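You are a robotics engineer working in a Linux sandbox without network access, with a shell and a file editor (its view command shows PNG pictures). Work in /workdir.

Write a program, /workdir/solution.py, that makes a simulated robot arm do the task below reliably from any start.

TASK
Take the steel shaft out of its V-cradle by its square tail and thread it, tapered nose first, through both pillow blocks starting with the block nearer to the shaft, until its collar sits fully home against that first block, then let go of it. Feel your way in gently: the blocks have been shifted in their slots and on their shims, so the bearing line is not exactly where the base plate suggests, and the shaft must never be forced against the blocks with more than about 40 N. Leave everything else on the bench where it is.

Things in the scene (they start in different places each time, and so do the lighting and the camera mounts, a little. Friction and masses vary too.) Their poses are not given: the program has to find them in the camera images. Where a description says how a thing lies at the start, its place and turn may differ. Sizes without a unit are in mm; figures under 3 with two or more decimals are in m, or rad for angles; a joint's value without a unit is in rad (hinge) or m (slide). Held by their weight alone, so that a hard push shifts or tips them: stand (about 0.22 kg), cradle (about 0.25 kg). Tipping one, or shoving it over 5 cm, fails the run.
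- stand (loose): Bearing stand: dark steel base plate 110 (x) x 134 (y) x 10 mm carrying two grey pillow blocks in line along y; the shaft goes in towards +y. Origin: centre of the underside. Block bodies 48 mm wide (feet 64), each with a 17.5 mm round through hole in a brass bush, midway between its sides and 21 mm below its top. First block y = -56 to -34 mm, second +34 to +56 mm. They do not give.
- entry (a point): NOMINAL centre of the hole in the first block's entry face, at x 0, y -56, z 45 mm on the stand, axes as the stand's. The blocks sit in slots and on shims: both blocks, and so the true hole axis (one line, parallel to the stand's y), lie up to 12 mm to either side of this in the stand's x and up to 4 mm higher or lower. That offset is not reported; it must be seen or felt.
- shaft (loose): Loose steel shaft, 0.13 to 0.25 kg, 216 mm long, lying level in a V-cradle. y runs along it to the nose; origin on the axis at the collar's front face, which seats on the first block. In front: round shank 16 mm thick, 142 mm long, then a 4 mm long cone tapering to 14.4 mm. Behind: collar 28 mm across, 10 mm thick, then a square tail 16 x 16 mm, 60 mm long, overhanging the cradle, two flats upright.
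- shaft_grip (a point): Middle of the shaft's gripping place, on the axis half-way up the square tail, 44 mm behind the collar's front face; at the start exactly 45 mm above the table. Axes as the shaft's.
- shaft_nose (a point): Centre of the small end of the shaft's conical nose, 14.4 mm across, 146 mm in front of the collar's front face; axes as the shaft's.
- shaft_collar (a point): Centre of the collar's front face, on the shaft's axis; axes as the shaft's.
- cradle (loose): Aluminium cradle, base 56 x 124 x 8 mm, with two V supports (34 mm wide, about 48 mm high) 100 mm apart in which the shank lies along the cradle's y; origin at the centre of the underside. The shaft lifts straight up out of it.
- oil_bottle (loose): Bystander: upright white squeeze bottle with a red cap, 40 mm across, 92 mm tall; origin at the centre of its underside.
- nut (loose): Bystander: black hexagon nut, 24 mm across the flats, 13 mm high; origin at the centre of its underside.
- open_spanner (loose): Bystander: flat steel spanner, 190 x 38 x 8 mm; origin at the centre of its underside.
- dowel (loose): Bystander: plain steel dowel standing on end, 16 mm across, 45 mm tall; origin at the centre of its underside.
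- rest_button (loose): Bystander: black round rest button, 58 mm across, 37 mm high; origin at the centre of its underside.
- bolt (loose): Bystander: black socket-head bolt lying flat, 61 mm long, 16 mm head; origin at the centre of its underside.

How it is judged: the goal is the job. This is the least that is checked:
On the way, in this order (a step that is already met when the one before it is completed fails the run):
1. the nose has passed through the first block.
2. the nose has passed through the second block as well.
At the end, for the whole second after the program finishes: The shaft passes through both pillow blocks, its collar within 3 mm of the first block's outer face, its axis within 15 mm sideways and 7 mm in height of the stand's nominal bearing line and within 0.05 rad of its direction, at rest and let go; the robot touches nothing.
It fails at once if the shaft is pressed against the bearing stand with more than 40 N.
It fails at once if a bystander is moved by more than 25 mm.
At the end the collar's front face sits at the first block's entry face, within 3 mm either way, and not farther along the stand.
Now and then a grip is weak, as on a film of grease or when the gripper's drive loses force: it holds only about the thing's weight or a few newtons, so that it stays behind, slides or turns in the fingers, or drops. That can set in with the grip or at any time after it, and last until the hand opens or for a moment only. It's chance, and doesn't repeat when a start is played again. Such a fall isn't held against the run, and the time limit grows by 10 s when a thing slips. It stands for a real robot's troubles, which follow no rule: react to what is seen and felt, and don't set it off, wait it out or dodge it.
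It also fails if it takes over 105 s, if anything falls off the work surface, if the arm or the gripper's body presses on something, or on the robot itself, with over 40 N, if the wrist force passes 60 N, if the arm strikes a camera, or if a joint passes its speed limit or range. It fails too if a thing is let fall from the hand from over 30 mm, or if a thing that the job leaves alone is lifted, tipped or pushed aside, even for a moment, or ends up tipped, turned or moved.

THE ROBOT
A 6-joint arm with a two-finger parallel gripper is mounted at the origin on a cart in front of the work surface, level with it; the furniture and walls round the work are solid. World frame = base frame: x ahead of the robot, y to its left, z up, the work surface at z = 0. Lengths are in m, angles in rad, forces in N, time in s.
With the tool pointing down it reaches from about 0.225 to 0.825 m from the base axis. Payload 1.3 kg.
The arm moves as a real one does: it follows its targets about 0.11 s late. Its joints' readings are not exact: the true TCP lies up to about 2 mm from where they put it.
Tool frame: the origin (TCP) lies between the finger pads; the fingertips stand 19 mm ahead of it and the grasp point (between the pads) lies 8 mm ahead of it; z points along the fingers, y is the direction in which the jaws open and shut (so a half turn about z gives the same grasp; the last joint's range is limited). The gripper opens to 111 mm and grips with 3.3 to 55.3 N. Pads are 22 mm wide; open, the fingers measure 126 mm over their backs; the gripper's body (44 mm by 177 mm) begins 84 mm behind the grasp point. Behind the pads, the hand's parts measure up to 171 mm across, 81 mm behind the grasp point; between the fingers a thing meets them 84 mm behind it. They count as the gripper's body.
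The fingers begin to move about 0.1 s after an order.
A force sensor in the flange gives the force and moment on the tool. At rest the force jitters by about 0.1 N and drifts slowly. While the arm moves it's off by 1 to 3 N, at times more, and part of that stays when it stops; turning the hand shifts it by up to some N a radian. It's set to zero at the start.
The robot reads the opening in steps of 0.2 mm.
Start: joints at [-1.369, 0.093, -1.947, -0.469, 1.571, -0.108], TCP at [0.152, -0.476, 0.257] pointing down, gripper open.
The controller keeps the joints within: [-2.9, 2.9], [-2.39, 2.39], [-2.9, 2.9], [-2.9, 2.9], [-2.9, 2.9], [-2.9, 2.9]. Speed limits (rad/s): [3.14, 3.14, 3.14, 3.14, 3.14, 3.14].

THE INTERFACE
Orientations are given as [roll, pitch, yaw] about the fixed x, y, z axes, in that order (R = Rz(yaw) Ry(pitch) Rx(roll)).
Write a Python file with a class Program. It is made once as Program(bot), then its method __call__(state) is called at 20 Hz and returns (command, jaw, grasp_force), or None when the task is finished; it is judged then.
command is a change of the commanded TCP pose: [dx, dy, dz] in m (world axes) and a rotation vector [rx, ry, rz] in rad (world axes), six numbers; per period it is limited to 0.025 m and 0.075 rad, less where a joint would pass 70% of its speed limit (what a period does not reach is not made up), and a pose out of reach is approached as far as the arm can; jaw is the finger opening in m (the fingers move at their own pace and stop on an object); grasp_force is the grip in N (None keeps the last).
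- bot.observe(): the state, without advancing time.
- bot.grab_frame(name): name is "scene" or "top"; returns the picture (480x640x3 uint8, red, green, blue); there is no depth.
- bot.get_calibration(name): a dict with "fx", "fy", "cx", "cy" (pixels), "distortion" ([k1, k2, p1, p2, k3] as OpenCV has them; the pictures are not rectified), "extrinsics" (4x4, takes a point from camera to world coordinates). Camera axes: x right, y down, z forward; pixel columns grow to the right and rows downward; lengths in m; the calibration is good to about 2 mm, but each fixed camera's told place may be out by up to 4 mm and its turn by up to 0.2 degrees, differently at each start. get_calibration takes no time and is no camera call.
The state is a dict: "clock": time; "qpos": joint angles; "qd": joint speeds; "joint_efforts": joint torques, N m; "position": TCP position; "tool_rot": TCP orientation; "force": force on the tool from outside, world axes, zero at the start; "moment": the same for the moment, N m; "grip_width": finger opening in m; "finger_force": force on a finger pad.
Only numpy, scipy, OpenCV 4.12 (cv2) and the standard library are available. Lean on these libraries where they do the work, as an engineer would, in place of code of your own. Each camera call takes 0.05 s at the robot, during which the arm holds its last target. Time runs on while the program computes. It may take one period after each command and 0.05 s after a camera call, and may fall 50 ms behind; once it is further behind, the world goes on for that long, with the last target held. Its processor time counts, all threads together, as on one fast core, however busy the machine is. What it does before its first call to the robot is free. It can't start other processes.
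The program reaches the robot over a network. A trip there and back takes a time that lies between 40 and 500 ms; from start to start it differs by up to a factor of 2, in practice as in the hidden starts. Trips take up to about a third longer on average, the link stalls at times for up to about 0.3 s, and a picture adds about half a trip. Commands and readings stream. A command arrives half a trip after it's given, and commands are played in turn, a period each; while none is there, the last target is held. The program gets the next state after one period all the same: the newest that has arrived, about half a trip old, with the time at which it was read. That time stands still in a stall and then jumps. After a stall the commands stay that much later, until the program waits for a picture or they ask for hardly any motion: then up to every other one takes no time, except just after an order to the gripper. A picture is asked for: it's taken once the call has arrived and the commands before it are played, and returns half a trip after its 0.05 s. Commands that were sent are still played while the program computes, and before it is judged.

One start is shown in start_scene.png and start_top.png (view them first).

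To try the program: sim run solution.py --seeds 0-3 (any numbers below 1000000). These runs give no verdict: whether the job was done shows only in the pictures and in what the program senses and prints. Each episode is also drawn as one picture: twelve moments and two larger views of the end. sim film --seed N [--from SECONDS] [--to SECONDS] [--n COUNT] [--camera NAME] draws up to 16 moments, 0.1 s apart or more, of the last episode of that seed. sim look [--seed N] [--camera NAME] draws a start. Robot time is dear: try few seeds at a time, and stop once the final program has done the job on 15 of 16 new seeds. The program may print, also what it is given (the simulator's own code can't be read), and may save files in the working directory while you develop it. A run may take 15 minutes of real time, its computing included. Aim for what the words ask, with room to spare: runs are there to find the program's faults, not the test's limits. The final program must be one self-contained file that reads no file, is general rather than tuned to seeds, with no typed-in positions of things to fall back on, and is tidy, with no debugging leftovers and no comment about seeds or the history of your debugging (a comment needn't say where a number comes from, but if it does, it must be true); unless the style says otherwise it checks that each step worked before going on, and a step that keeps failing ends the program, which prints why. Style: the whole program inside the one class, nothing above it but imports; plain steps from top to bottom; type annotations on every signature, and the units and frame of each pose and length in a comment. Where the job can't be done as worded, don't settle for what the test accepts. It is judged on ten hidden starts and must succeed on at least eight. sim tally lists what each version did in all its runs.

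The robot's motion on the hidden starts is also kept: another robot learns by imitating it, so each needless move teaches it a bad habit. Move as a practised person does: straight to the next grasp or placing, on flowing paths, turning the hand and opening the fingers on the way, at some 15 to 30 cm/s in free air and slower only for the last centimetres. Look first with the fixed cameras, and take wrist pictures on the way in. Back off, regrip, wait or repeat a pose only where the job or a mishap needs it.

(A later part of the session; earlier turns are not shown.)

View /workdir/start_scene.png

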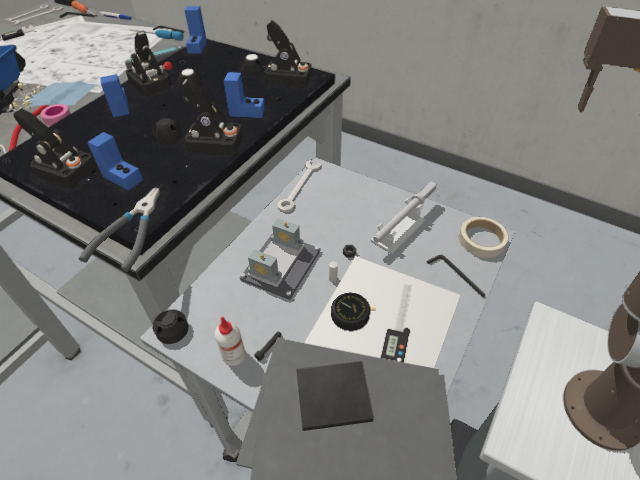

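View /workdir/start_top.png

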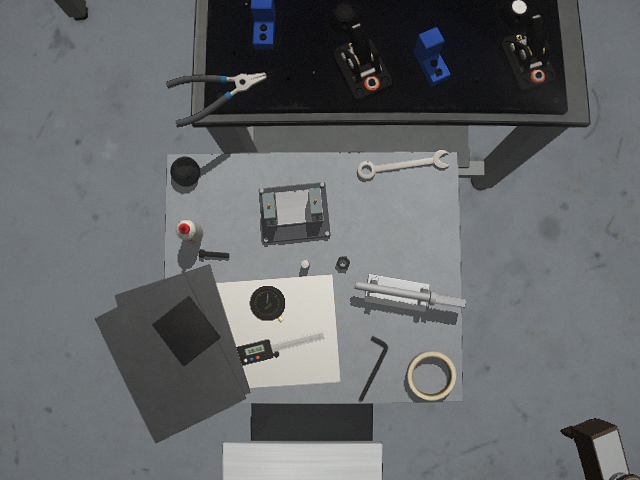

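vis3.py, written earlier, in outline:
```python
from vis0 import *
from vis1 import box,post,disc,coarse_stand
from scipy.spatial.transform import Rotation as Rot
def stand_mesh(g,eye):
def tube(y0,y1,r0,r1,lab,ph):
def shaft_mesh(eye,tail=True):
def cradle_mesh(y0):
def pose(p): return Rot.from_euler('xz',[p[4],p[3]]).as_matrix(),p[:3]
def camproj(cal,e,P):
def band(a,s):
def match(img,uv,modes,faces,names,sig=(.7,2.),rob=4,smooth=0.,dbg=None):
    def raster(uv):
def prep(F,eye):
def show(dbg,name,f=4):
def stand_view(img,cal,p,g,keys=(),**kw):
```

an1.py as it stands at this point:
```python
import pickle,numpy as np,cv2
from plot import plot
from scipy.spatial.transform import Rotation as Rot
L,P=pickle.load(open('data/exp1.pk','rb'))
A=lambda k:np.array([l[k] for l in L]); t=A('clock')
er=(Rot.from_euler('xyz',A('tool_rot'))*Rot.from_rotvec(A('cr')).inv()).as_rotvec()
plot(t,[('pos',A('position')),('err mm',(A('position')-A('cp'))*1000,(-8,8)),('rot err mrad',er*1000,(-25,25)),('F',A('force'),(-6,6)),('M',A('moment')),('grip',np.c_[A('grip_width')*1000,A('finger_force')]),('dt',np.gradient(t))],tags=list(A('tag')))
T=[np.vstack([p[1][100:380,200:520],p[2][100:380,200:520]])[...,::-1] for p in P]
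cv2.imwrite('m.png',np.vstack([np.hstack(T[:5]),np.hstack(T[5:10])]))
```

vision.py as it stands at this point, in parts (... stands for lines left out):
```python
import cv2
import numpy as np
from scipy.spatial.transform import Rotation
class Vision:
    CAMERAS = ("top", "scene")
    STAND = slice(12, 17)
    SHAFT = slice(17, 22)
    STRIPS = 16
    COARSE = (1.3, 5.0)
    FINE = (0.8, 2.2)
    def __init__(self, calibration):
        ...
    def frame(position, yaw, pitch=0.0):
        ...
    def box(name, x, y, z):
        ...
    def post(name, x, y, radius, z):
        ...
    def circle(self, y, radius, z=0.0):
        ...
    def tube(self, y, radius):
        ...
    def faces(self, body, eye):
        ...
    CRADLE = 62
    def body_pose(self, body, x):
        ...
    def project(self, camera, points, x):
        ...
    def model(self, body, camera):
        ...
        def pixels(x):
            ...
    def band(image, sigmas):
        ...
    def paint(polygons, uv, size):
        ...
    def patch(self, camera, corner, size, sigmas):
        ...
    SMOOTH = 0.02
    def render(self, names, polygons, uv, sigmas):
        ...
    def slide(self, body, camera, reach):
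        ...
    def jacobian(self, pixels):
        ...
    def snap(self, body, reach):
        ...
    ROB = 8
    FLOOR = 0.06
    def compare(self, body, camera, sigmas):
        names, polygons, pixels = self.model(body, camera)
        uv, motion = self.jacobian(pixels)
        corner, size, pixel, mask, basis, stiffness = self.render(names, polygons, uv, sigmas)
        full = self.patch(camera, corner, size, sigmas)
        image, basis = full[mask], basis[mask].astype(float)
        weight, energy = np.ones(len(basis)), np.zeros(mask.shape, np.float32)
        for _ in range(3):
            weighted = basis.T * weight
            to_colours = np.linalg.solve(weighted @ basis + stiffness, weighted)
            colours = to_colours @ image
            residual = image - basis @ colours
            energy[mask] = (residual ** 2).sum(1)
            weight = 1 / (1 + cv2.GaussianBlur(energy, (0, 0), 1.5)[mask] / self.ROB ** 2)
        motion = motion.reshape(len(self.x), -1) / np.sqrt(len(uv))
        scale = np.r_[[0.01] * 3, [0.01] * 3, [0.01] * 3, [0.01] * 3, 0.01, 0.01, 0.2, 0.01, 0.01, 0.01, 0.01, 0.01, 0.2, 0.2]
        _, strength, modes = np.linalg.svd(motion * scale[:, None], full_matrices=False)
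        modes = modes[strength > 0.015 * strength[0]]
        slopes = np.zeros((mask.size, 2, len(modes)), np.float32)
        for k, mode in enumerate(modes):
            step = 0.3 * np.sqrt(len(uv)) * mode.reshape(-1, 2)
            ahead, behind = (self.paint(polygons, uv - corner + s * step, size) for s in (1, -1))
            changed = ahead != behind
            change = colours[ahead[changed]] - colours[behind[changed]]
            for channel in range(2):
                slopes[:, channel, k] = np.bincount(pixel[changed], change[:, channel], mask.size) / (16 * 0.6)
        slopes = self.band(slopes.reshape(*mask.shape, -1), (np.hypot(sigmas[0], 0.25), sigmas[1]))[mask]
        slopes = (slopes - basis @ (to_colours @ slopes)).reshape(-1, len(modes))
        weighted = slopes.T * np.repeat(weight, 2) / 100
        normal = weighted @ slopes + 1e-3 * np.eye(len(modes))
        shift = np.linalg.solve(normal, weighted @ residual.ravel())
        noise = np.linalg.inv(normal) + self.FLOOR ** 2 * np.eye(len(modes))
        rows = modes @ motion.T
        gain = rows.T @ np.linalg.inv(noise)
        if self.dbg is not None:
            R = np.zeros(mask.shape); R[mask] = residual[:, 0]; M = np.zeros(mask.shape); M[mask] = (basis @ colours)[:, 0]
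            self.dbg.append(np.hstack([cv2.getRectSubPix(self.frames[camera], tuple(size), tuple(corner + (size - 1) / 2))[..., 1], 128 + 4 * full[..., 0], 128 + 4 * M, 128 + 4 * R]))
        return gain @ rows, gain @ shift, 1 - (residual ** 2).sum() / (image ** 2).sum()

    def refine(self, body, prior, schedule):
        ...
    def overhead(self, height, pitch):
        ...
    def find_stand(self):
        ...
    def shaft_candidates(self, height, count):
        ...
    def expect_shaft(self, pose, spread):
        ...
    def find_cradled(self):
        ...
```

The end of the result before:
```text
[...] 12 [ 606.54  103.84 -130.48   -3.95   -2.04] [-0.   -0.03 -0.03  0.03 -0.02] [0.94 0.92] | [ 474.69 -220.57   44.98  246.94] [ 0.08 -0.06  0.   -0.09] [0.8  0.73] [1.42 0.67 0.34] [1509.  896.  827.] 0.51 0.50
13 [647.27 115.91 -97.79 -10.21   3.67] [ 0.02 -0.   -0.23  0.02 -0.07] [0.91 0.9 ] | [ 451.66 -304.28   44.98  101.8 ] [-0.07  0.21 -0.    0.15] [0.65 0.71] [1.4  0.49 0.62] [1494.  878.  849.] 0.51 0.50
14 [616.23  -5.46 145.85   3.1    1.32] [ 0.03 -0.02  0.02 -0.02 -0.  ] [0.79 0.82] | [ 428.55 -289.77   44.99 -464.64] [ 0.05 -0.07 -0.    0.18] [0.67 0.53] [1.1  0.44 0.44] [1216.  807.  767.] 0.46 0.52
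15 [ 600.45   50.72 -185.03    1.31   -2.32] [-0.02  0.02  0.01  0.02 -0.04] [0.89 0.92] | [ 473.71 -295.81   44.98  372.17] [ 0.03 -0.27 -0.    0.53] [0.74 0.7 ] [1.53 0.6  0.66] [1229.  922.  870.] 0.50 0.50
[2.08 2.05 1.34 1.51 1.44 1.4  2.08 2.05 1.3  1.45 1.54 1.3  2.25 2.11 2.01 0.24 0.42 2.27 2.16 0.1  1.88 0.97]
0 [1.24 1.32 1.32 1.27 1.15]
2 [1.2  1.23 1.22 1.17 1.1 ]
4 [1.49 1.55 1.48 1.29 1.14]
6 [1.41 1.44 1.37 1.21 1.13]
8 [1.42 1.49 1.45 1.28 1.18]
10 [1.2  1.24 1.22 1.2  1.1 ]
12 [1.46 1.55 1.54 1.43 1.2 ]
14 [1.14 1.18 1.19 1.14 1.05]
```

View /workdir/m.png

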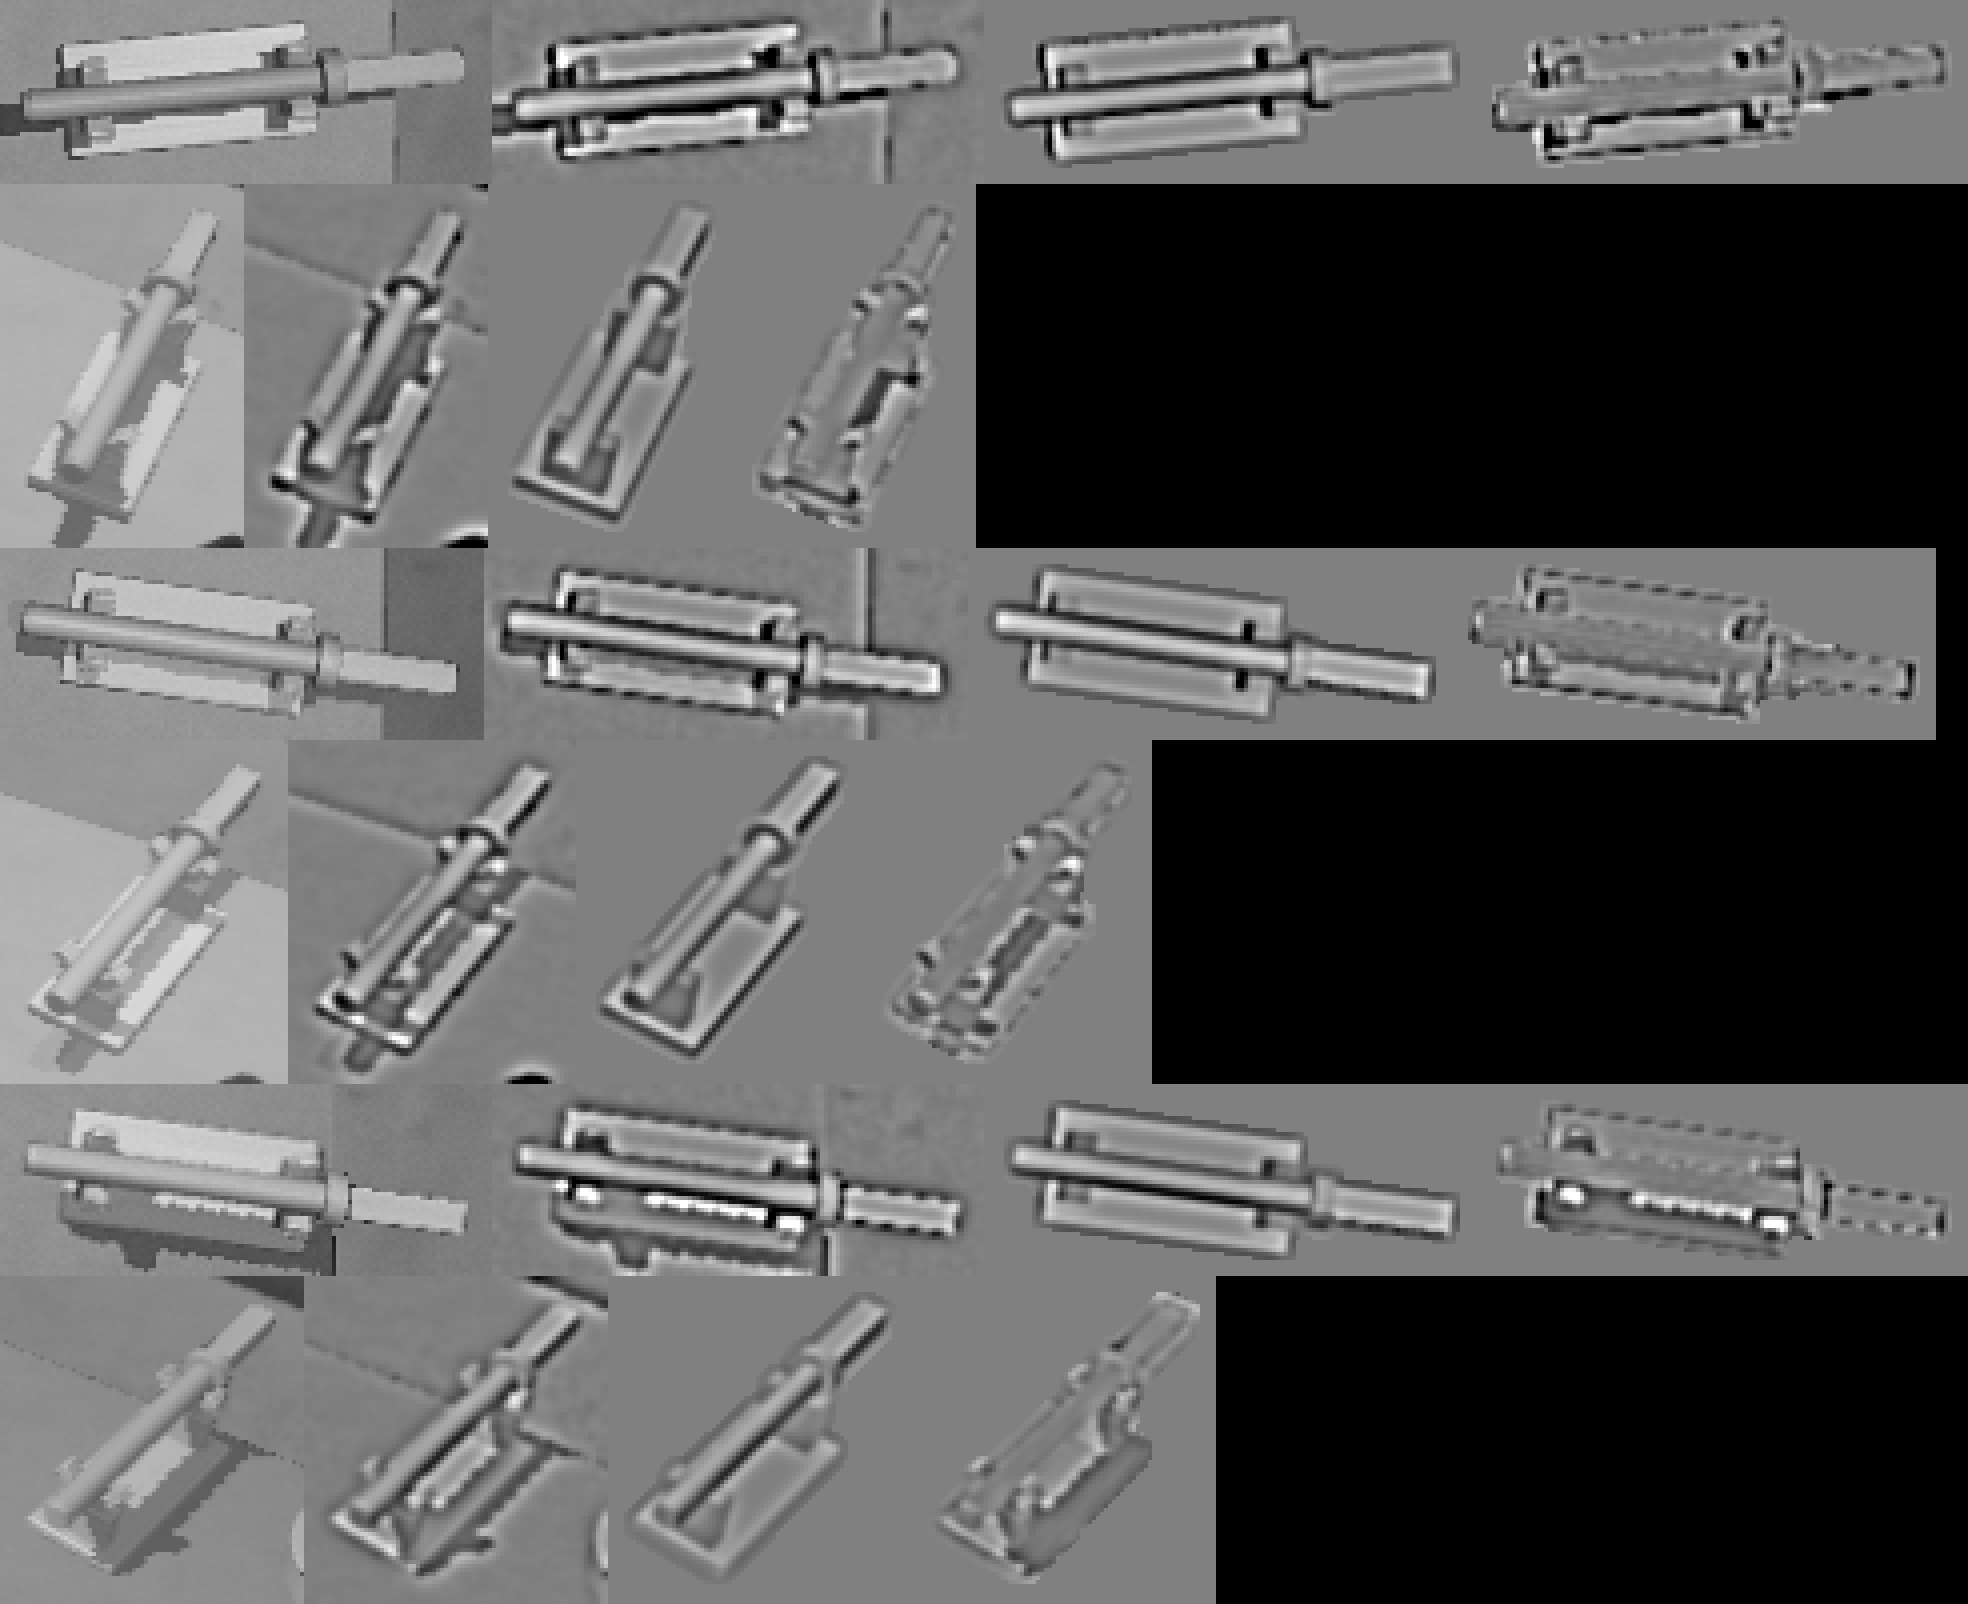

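```bash
cd /workdir; export OMP_NUM_THREADS=1 OPENBLAS_NUM_THREADS=1; sed -i 's/CRADLE = 62/CRADLE = 61/; s/self.FLOOR \*\* 2/(0.3 if body == "cradled" else self.FLOOR) ** 2/' vision.py
cat > an6.py <<'E'
from vision import *
from vis3 import show,load
import pickle
np.set_printoptions(precision=2,suppress=True,linewidth=220)
L,P=pickle.load(open('data/exp1.pk','rb'))
d=load(5); v=Vision({c:d['cal_'+c] for c in Vision.CAMERAS}); v.frames={c:d[c][0] for c in v.CAMERAS}
v.find_stand(); v.find_cradled(); x0=v.x.copy(); c0=v.cov.copy(); print(x0[12:]*1000)
def H(s):
    T=np.eye(4); T[:3,:3]=Rotation.from_euler('xyz',s['tool_rot']).as_matrix(); T[:3,3]=s['position']; return T
def vec(T): return np.r_[T[:3,3],np.arctan2(-T[0,1],T[1,1]),np.arcsin(T[2,1])]
h=H(P[2][3]); G=np.linalg.inv(h)@v.body_pose('s',x0); print(G*1000); G[1,3]=0; y=G[:3,1].copy(); y[1]=0; y/=np.linalg.norm(y); G[:3,1]=y; G[:3,0]=np.cross(y,G[:3,2]); 
D=[]
for k,(tag,top,sc,s) in enumerate(P):
    v.frames=dict(top=top,scene=sc); v.x=x0.copy(); v.cov=c0.copy(); v.dbg=[]
    pr=vec(H(s)@G) if k>=2 else x0[17:]
    v.expect_shaft(pr,[.003,.003,.005,.02,.05]); prior=v.x.copy()
    b='held' if k>2 else 'cradled'
    f=v.refine(b,prior,[v.COARSE]*3+[v.FINE]*5); e=(v.x[17:]-pr)*1000; D+=v.dbg if k in(4,5,7) else []
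    sd=np.sqrt(np.diag(v.cov))[17:]*1000
    v.x=x0.copy(); v.cov=c0.copy(); v.cov[12:15,:]=0; v.cov[:,12:15]=0; v.cov[12:15,12:15]=np.diag([1e-4,1e-4,1e-3]); v.refine('stand',x0,[v.COARSE]*3+[v.FINE]*3)
    print(tag,pr*1000,e,'nose dz %.2f'%(e[2]+e[4]*.146),f,sd,(v.x-x0)[12:15]*1000)
show(D,'m.png',5)
E
python3 an6.py
```

View /workdir/m.png

```text
[ 627.66    2.76  -86.64  -10.92   -0.53  445.82 -249.86   45.01   14.31    0.03]
[[ -10.   -999.81   16.51  -47.86]
 [-999.94   10.07    4.3    -2.2 ]
 [  -4.46  -16.47 -999.85   11.44]
 [   0.      0.      0.   1000.  ]]
approach [ 445.82 -249.86   45.01   14.31    0.03] [-0.22  0.2   1.33  1.45 -8.47] nose dz 0.10 [0.5  0.53] [ 1.85  1.84  1.47  5.8  11.58] [ 0.35 -0.34  0.01]
down [ 445.82 -249.86   45.01   14.31    0.03] [ 0.02  0.16  1.11  2.76 -5.94] nose dz 0.25 [0.58 0.53] [ 1.85  1.84  1.47  5.8  11.56] [ 0.36 -0.35 -0.  ]
close [ 443.62 -249.87   45.01    4.23   -0.02] [ 1.38 -0.13  0.89 12.34 -7.72] nose dz -0.23 [0.59 0.47] [ 1.85  1.84  1.47  5.81 11.6 ] [ 0.33 -0.34 -0.18]
lift [ 444.4  -249.54   95.3    -5.15    0.51] [ 1.39  0.26  1.59  9.68 -6.92] nose dz 0.58 [0.66 0.56] [1.8  1.77 0.84 2.15 4.78] [ 0.35 -0.35 -0.1 ]
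carry [ 594.21 -237.42   44.59  -86.72    0.07] [ 0.66  1.13  2.37 10.9  -2.73] nose dz 1.97 [0.79 0.58] [1.82 1.8  0.83 2.52 5.77] [ 0.33 -0.36 -0.28]
side [ 609.78 -229.1    44.36  -87.8    -0.17] [ 0.98  0.8   1.89 12.94 -2.65] nose dz 1.50 [0.78 0.59] [1.82 1.81 0.83 2.53 5.53] [ 0.32 -0.33 -0.22]
push [ 611.96 -199.2    45.25  -92.04  -11.29] [ 1.13 -0.25  0.91 23.14 41.44] nose dz 6.96 [0.76 0.47] [1.82 1.8  0.84 2.84 7.03] [ 0.53 -0.28  0.26]
over [ 611.82 -173.61   81.48  -86.53    0.3 ] [  0.14   0.48   2.7   10.02 -14.18] nose dz 0.63 [0.67 0.55] [1.8  1.78 0.75 2.62 5.2 ] [ 0.61 -0.31  0.24]
touch [ 611.67 -173.94   69.42  -86.     -1.09] [ 0.56  0.45  2.75  8.96 13.78] nose dz 4.76 [0.69 0.52] [1.81 1.78 0.75 2.68 5.51] [ 0.76 -0.29 -0.05]
up [ 611.76 -173.65   81.44  -86.7     0.24] [ 0.37  0.67  3.02  1.67 -6.08] nose dz 2.14 [0.67 0.57] [1.8  1.78 0.76 2.65 5.1 ] [ 0.88 -0.25  0.62]
```

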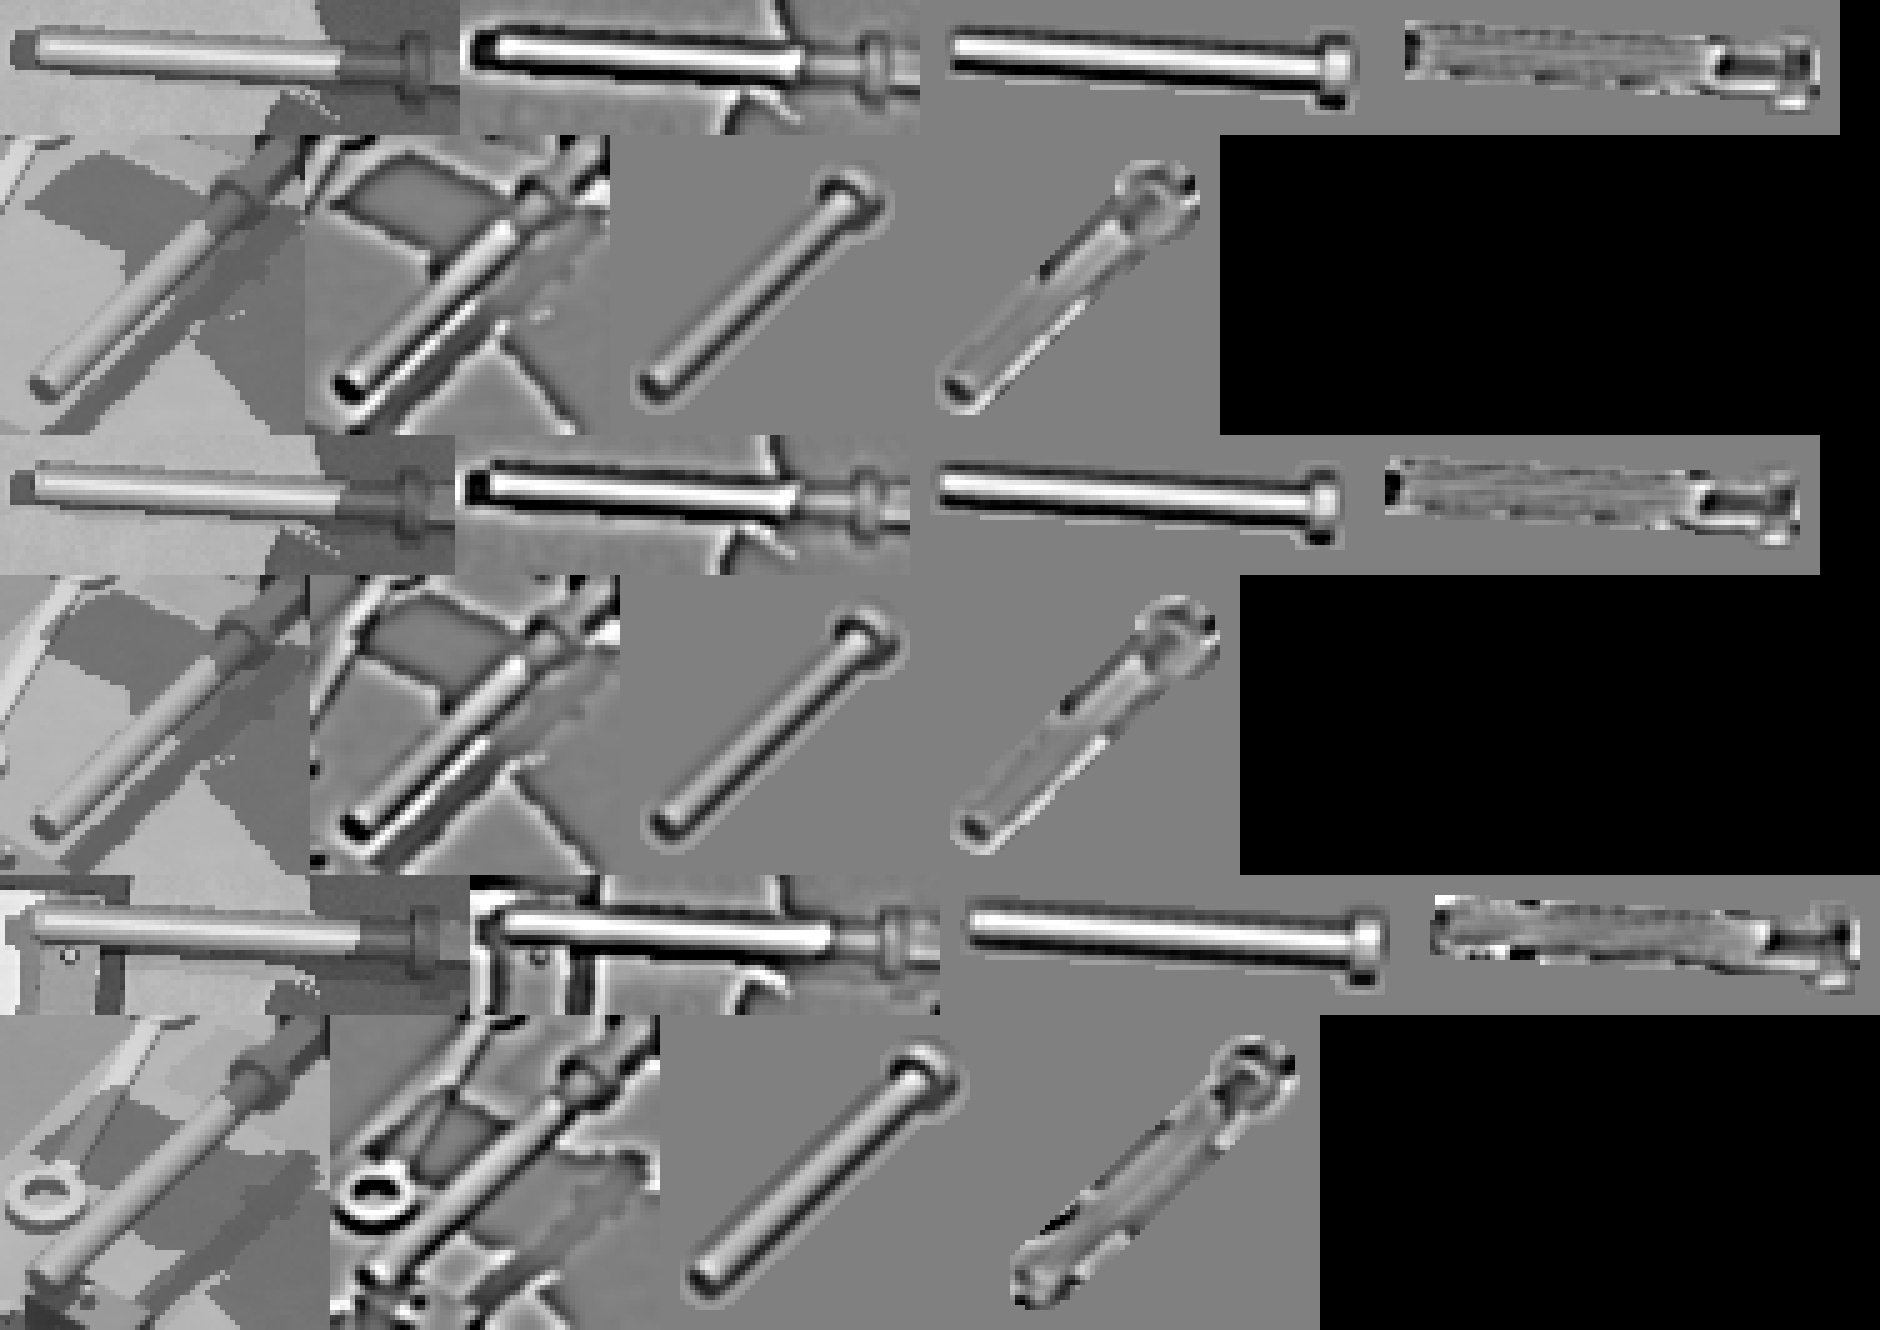

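```bash
cd /workdir; cat > an7.py <<'E'
import pickle,cv2,numpy as np
L,P=pickle.load(open('data/exp1.pk','rb'))
T=[cv2.resize(P[k][2][105:310,235:405,::-1],None,fx=3.7,fy=3.7,interpolation=cv2.INTER_CUBIC) for k in (4,5,6,7,8,9)]
cv2.imwrite('m.png',np.vstack([np.hstack(T[:3]),np.hstack(T[3:])]))
np.set_printoptions(precision=3,suppress=True,linewidth=200)
for l in L:
    if 18.9<l['clock']<19.9 or 27.6<l['clock']<31.6: print('%.2f'%l['clock'],l['position']*1000,l['qpos'][4:],l['force'],l['moment'],l['grip_width'])
E
python3 an7.py
```

View /workdir/m.png

```text
18.92 [ 608.178 -250.475   56.678] [1.554 1.19 ] [ 1.232 -0.067 -1.408] [-0.095 -0.089 -0.032] 0.015756
18.95 [ 608.222 -250.07    56.69 ] [1.554 1.19 ] [ 1.254  0.129 -1.434] [-0.096 -0.084 -0.037] 0.015756
19.02 [ 608.279 -249.24    56.659] [1.554 1.192] [ 1.228  0.227 -1.467] [-0.119 -0.058 -0.035] 0.015756
19.07 [ 608.341 -248.649   56.654] [1.555 1.192] [ 0.949  0.017 -1.29 ] [-0.106 -0.058 -0.04 ] 0.015756
19.12 [ 608.395 -248.06    56.704] [1.554 1.193] [ 1.137 -0.203 -1.704] [-0.113 -0.049 -0.023] 0.015756
19.15 [ 608.407 -247.662   56.657] [1.554 1.194] [ 0.952 -0.006 -1.517] [-0.103 -0.062 -0.02 ] 0.015756
19.22 [ 608.456 -246.99    56.713] [1.554 1.195] [ 1.253 -0.225 -1.274] [-0.137 -0.042 -0.022] 0.015756
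19.27 [ 608.436 -246.935   56.859] [1.553 1.196] [ 1.124 -0.749 -1.199] [-0.226 -0.037 -0.002] 0.015756
19.32 [ 608.324 -246.88    56.95 ] [1.552 1.196] [ 0.983 -1.273 -1.219] [-0.295 -0.034 -0.016] 0.015756
19.37 [ 608.272 -246.868   57.103] [1.551 1.197] [ 1.253 -1.6   -1.066] [-0.371 -0.038 -0.002] 0.015756
19.41 [ 608.182 -246.84    57.178] [1.551 1.198] [ 0.974 -2.069 -0.984] [-0.428 -0.035 -0.025] 0.015756
19.47 [ 608.064 -246.797   57.29 ] [1.549 1.199] [ 1.031 -2.529 -1.059] [-0.574 -0.045 -0.025] 0.015756
19.51 [ 607.991 -246.754   57.407] [1.548 1.199] [ 0.912 -3.297 -1.145] [-0.654 -0.011 -0.022] 0.015756
19.56 [ 607.919 -246.706   57.525] [1.547 1.2  ] [ 1.166 -4.03  -0.863] [-0.738 -0.02  -0.016] 0.015756
19.62 [ 607.81  -246.64    57.632] [1.546 1.201] [ 0.924 -4.381 -0.664] [-0.898 -0.004 -0.023] 0.015756
19.67 [ 607.744 -246.639   57.781] [1.545 1.202] [ 1.151 -5.337 -0.782] [-1.039  0.002 -0.021] 0.015756
19.72 [ 607.66  -246.574   57.868] [1.544 1.203] [ 1.018 -6.042 -0.559] [-1.117  0.005 -0.023] 0.015756
19.76 [ 607.664 -246.575   57.988] [1.544 1.203] [ 0.909 -6.177 -0.57 ] [-1.152 -0.003 -0.023] 0.015756
19.82 [ 607.658 -246.559   58.07 ] [1.544 1.203] [ 1.167 -6.31  -0.389] [-1.169 -0.011 -0.006] 0.015756
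19.87 [ 607.631 -246.551   58.047] [1.544 1.203] [ 0.951 -6.39  -0.325] [-1.18   0.017 -0.027] 0.015756
27.61 [ 607.651 -221.189   87.495] [1.554 1.23 ] [ 1.312  0.037 -1.508] [-0.082 -0.056 -0.015] 0.015756
27.65 [ 607.688 -221.195   87.355] [1.554 1.23 ] [ 1.039 -0.106 -0.978] [-0.08  -0.064 -0.016] 0.015756
27.69 [ 607.674 -221.164   87.18 ] [1.554 1.23 ] [ 1.274  0.007 -1.276] [-0.093 -0.058 -0.009] 0.015756
27.77 [ 607.667 -221.211   86.876] [1.554 1.23 ] [ 1.019 -0.002 -1.336] [-0.092 -0.063 -0.013] 0.015756
27.82 [ 607.666 -221.196   86.66 ] [1.554 1.23 ] [ 1.043  0.012 -1.58 ] [-0.099 -0.052 -0.029] 0.015756
27.87 [ 607.696 -221.161   86.506] [1.554 1.23 ] [ 1.11   0.077 -1.65 ] [-0.105 -0.068 -0.034] 0.015756
27.91 [ 607.667 -221.193   86.297] [1.554 1.23 ] [ 1.102 -0.075 -1.441] [-0.103 -0.07  -0.032] 0.015756
27.97 [ 607.661 -221.225   86.061] [1.554 1.23 ] [ 1.319  0.045 -1.154] [-0.092 -0.072 -0.021] 0.015756
27.99 [ 607.678 -221.195   85.968] [1.554 1.23 ] [ 1.313 -0.031 -1.377] [-0.1   -0.063 -0.02 ] 0.015756
28.06 [ 607.709 -221.2     85.771] [1.554 1.23 ] [ 0.789  0.123 -1.001] [-0.071 -0.06  -0.017] 0.015756
28.10 [ 607.748 -221.198   85.662] [1.555 1.23 ] [ 1.322 -0.099 -1.076] [-0.049 -0.061 -0.011] 0.015756
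28.16 [ 607.826 -221.21    85.52 ] [1.555 1.23 ] [ 0.914  0.03  -1.104] [-0.044 -0.053 -0.002] 0.015756
28.22 [ 607.88  -221.228   85.362] [1.555 1.229] [ 1.01  -0.019 -0.735] [-0.022 -0.063 -0.025] 0.015756
28.25 [ 607.892 -221.227   85.253] [1.555 1.229] [ 1.283 -0.017 -0.876] [-0.016 -0.058 -0.008] 0.015756
28.31 [ 607.946 -221.261   85.102] [1.555 1.229] [ 1.312 -0.093 -0.836] [ 0.001 -0.062 -0.026] 0.015756
28.37 [ 607.95  -221.266   84.889] [1.555 1.229] [ 1.065 -0.143 -0.447] [ 0.024 -0.048 -0.03 ] 0.015756
28.41 [ 607.98  -221.276   84.744] [1.556 1.228] [ 1.239 -0.227 -0.322] [ 0.041 -0.061 -0.01 ] 0.015756
28.44 [ 607.992 -221.283   84.623] [1.557 1.228] [ 1.215 -0.288 -0.168] [ 0.04  -0.075 -0.003] 0.015756
28.51 [ 607.979 -221.309   84.299] [1.559 1.227] [ 0.973 -0.25  -0.19 ] [ 0.04  -0.053 -0.021] 0.015756
28.57 [ 607.915 -221.359   83.938] [1.561 1.227] [ 0.996  0.226 -0.134] [ 0.037 -0.074 -0.013] 0.015756
28.62 [ 607.841 -221.402   83.591] [1.563 1.226] [ 0.645 -0.022 -0.266] [ 0.039 -0.065 -0.005] 0.015756
28.66 [ 607.731 -221.443   83.312] [1.564 1.226] [ 1.007  0.417 -0.446] [ 0.163 -0.072 -0.002] 0.015756
28.72 [ 607.747 -221.431   83.132] [1.563 1.227] [0.967 0.138 0.043] [ 0.187 -0.065 -0.01 ] 0.015756
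28.77 [ 608.018 -221.405   83.285] [1.561 1.226] [ 0.624 -0.021  0.516] [ 0.166 -0.072 -0.014] 0.015756
28.82 [ 608.11  -221.38    83.239] [1.56  1.226] [ 0.758 -0.167  0.77 ] [ 0.204 -0.072 -0.016] 0.015756
28.86 [ 608.148 -221.394   83.142] [1.559 1.226] [ 1.008 -0.317  0.775] [ 0.207 -0.085 -0.018] 0.015756
28.92 [ 608.239 -221.393   83.029] [1.559 1.226] [ 0.976 -0.174  1.148] [ 0.284 -0.065 -0.013] 0.015756
28.97 [ 608.255 -221.413   82.85 ] [1.559 1.226] [ 0.934 -0.042  1.184] [ 0.331 -0.066 -0.008] 0.015756
29.01 [ 608.338 -221.405   82.747] [1.559 1.225] [1.028 0.073 1.265] [ 0.344 -0.068 -0.006] 0.015756
29.07 [ 608.334 -221.409   82.617] [1.558 1.226] [ 1.036 -0.313  1.245] [ 0.36  -0.05   0.026] 0.015756
29.12 [ 608.216 -221.423   82.494] [1.557 1.227] [ 0.858 -0.095  1.588] [ 0.381 -0.025  0.02 ] 0.015756
29.17 [ 608.05  -221.427   82.303] [1.558 1.228] [ 0.753 -0.202  1.899] [ 0.422 -0.063 -0.002] 0.015756
29.19 [ 607.985 -221.425   82.225] [1.558 1.228] [ 0.602 -0.082  1.92 ] [ 0.465 -0.058  0.024] 0.015756
29.25 [ 607.881 -221.437   82.088] [1.558 1.228] [1.108 0.08  2.118] [ 0.495 -0.065  0.02 ] 0.015756
29.32 [ 607.944 -221.395   82.145] [1.556 1.229] [ 1.069 -0.08   2.338] [ 0.482 -0.053  0.018] 0.015756
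29.37 [ 607.887 -221.469   82.154] [1.556 1.226] [ 0.274 -0.22   2.489] [0.469 0.001 0.136] 0.015756
29.42 [ 607.648 -221.442   81.868] [1.555 1.227] [ 0.167 -0.385  1.96 ] [0.486 0.108 0.15 ] 0.015756
29.47 [ 607.647 -221.443   81.856] [1.554 1.227] [-0.086 -0.272  2.021] [0.476 0.119 0.173] 0.015756
29.51 [ 607.713 -221.459   81.895] [1.554 1.227] [ 0.132 -0.113  2.457] [0.485 0.134 0.185] 0.015756
30.14 [ 607.618 -221.441   81.708] [1.553 1.23 ] [-0.509 -0.828  2.693] [0.421 0.197 0.228] 0.015756
30.18 [ 607.612 -221.425   81.712] [1.553 1.23 ] [-0.523 -0.852  2.872] [0.441 0.178 0.24 ] 0.015756
30.24 [ 607.629 -221.405   81.706] [1.553 1.23 ] [-0.404 -0.966  2.761] [0.432 0.202 0.245] 0.015756
30.29 [ 607.608 -221.395   81.692] [1.553 1.23 ] [-0.444 -0.615  2.908] [0.451 0.193 0.223] 0.015756
30.34 [ 607.606 -221.406   81.698] [1.553 1.23 ] [-0.512 -0.749  2.543] [0.43  0.194 0.229] 0.015756
30.39 [ 607.61  -221.404   81.694] [1.553 1.23 ] [-0.443 -0.613  2.8  ] [0.426 0.189 0.251] 0.015756
30.43 [ 607.627 -221.421   81.726] [1.553 1.23 ] [-0.297 -0.658  2.764] [0.433 0.199 0.257] 0.015756
30.49 [ 607.637 -221.441   81.724] [1.553 1.23 ] [-0.441 -0.979  2.726] [0.419 0.187 0.237] 0.015756
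30.53 [ 607.636 -221.404   81.736] [1.553 1.23 ] [-0.372 -0.803  2.8  ] [0.435 0.205 0.236] 0.015756
30.57 [ 607.589 -221.419   81.734] [1.553 1.23 ] [-0.112 -0.67   3.007] [0.427 0.172 0.236] 0.015756
30.64 [ 607.309 -221.379   81.505] [1.553 1.231] [ 0.072 -1.048  3.185] [0.392 0.115 0.186] 0.015756
30.68 [ 607.138 -221.393   81.396] [1.553 1.232] [ 0.046 -1.155  3.09 ] [0.383 0.096 0.159] 0.015756
30.73 [ 607.025 -221.36    81.347] [1.553 1.232] [ 0.363 -0.95   3.107] [0.362 0.073 0.133] 0.015756
30.78 [ 606.761 -221.38    81.166] [1.552 1.232] [ 0.203 -1.3    2.772] [0.294 0.103 0.139] 0.015756
30.82 [ 606.57  -221.37    80.927] [1.552 1.233] [ 0.385 -1.898  2.954] [0.256 0.052 0.099] 0.015756
30.89 [ 606.476 -221.328   80.973] [1.552 1.233] [ 0.73  -2.053  2.881] [ 0.227 -0.013  0.083] 0.015756
30.94 [ 606.208 -221.307   81.105] [1.552 1.234] [ 0.6   -1.635  1.931] [0.18  0.017 0.036] 0.015756
30.98 [ 606.226 -221.289   81.622] [1.552 1.234] [ 0.898 -1.86   1.834] [ 0.114 -0.019  0.029] 0.015756
31.04 [ 606.165 -221.195   82.33 ] [1.552 1.234] [ 1.26  -1.356  1.232] [ 0.038 -0.079  0.02 ] 0.015756
31.08 [ 606.028 -221.193   82.692] [1.552 1.234] [ 1.327 -1.075  0.587] [ 0.028 -0.092 -0.039] 0.015756
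31.14 [ 605.849 -221.156   83.205] [1.55  1.235] [ 1.128 -0.629  0.615] [ 0.029 -0.091 -0.03 ] 0.015756
31.18 [ 605.781 -221.122   83.632] [1.55  1.236] [ 1.474 -0.835  0.108] [ 0.023 -0.078 -0.03 ] 0.015756
31.23 [ 605.646 -221.107   84.057] [1.548 1.237] [ 1.151 -0.904 -0.183] [ 0.002 -0.082 -0.025] 0.015756
31.29 [ 605.546 -221.061   84.562] [1.547 1.238] [ 1.223 -0.51  -0.11 ] [ 0.002 -0.076 -0.028] 0.015756
31.34 [ 605.436 -220.992   84.927] [1.546 1.239] [ 1.513 -0.218 -0.458] [ 0.002 -0.099 -0.032] 0.015756
31.39 [ 605.381 -220.886   85.241] [1.546 1.239] [ 1.37  -0.209 -1.038] [-0.088 -0.073 -0.023] 0.015756
31.44 [ 605.326 -220.606   85.451] [1.547 1.239] [ 1.57  -0.022 -1.473] [-0.105 -0.082 -0.023] 0.015756
31.49 [ 605.445 -220.134   85.633] [1.549 1.237] [ 1.358  0.18  -2.254] [-0.08  -0.052 -0.03 ] 0.015756
31.53 [ 605.84  -220.077   86.218] [1.55  1.236] [ 1.332 -0.169 -1.236] [-0.103 -0.067 -0.012] 0.015756
31.59 [ 606.51  -220.267   87.406] [1.551 1.235] [ 0.896 -0.346 -1.76 ] [-0.108 -0.074 -0.038] 0.015756
```

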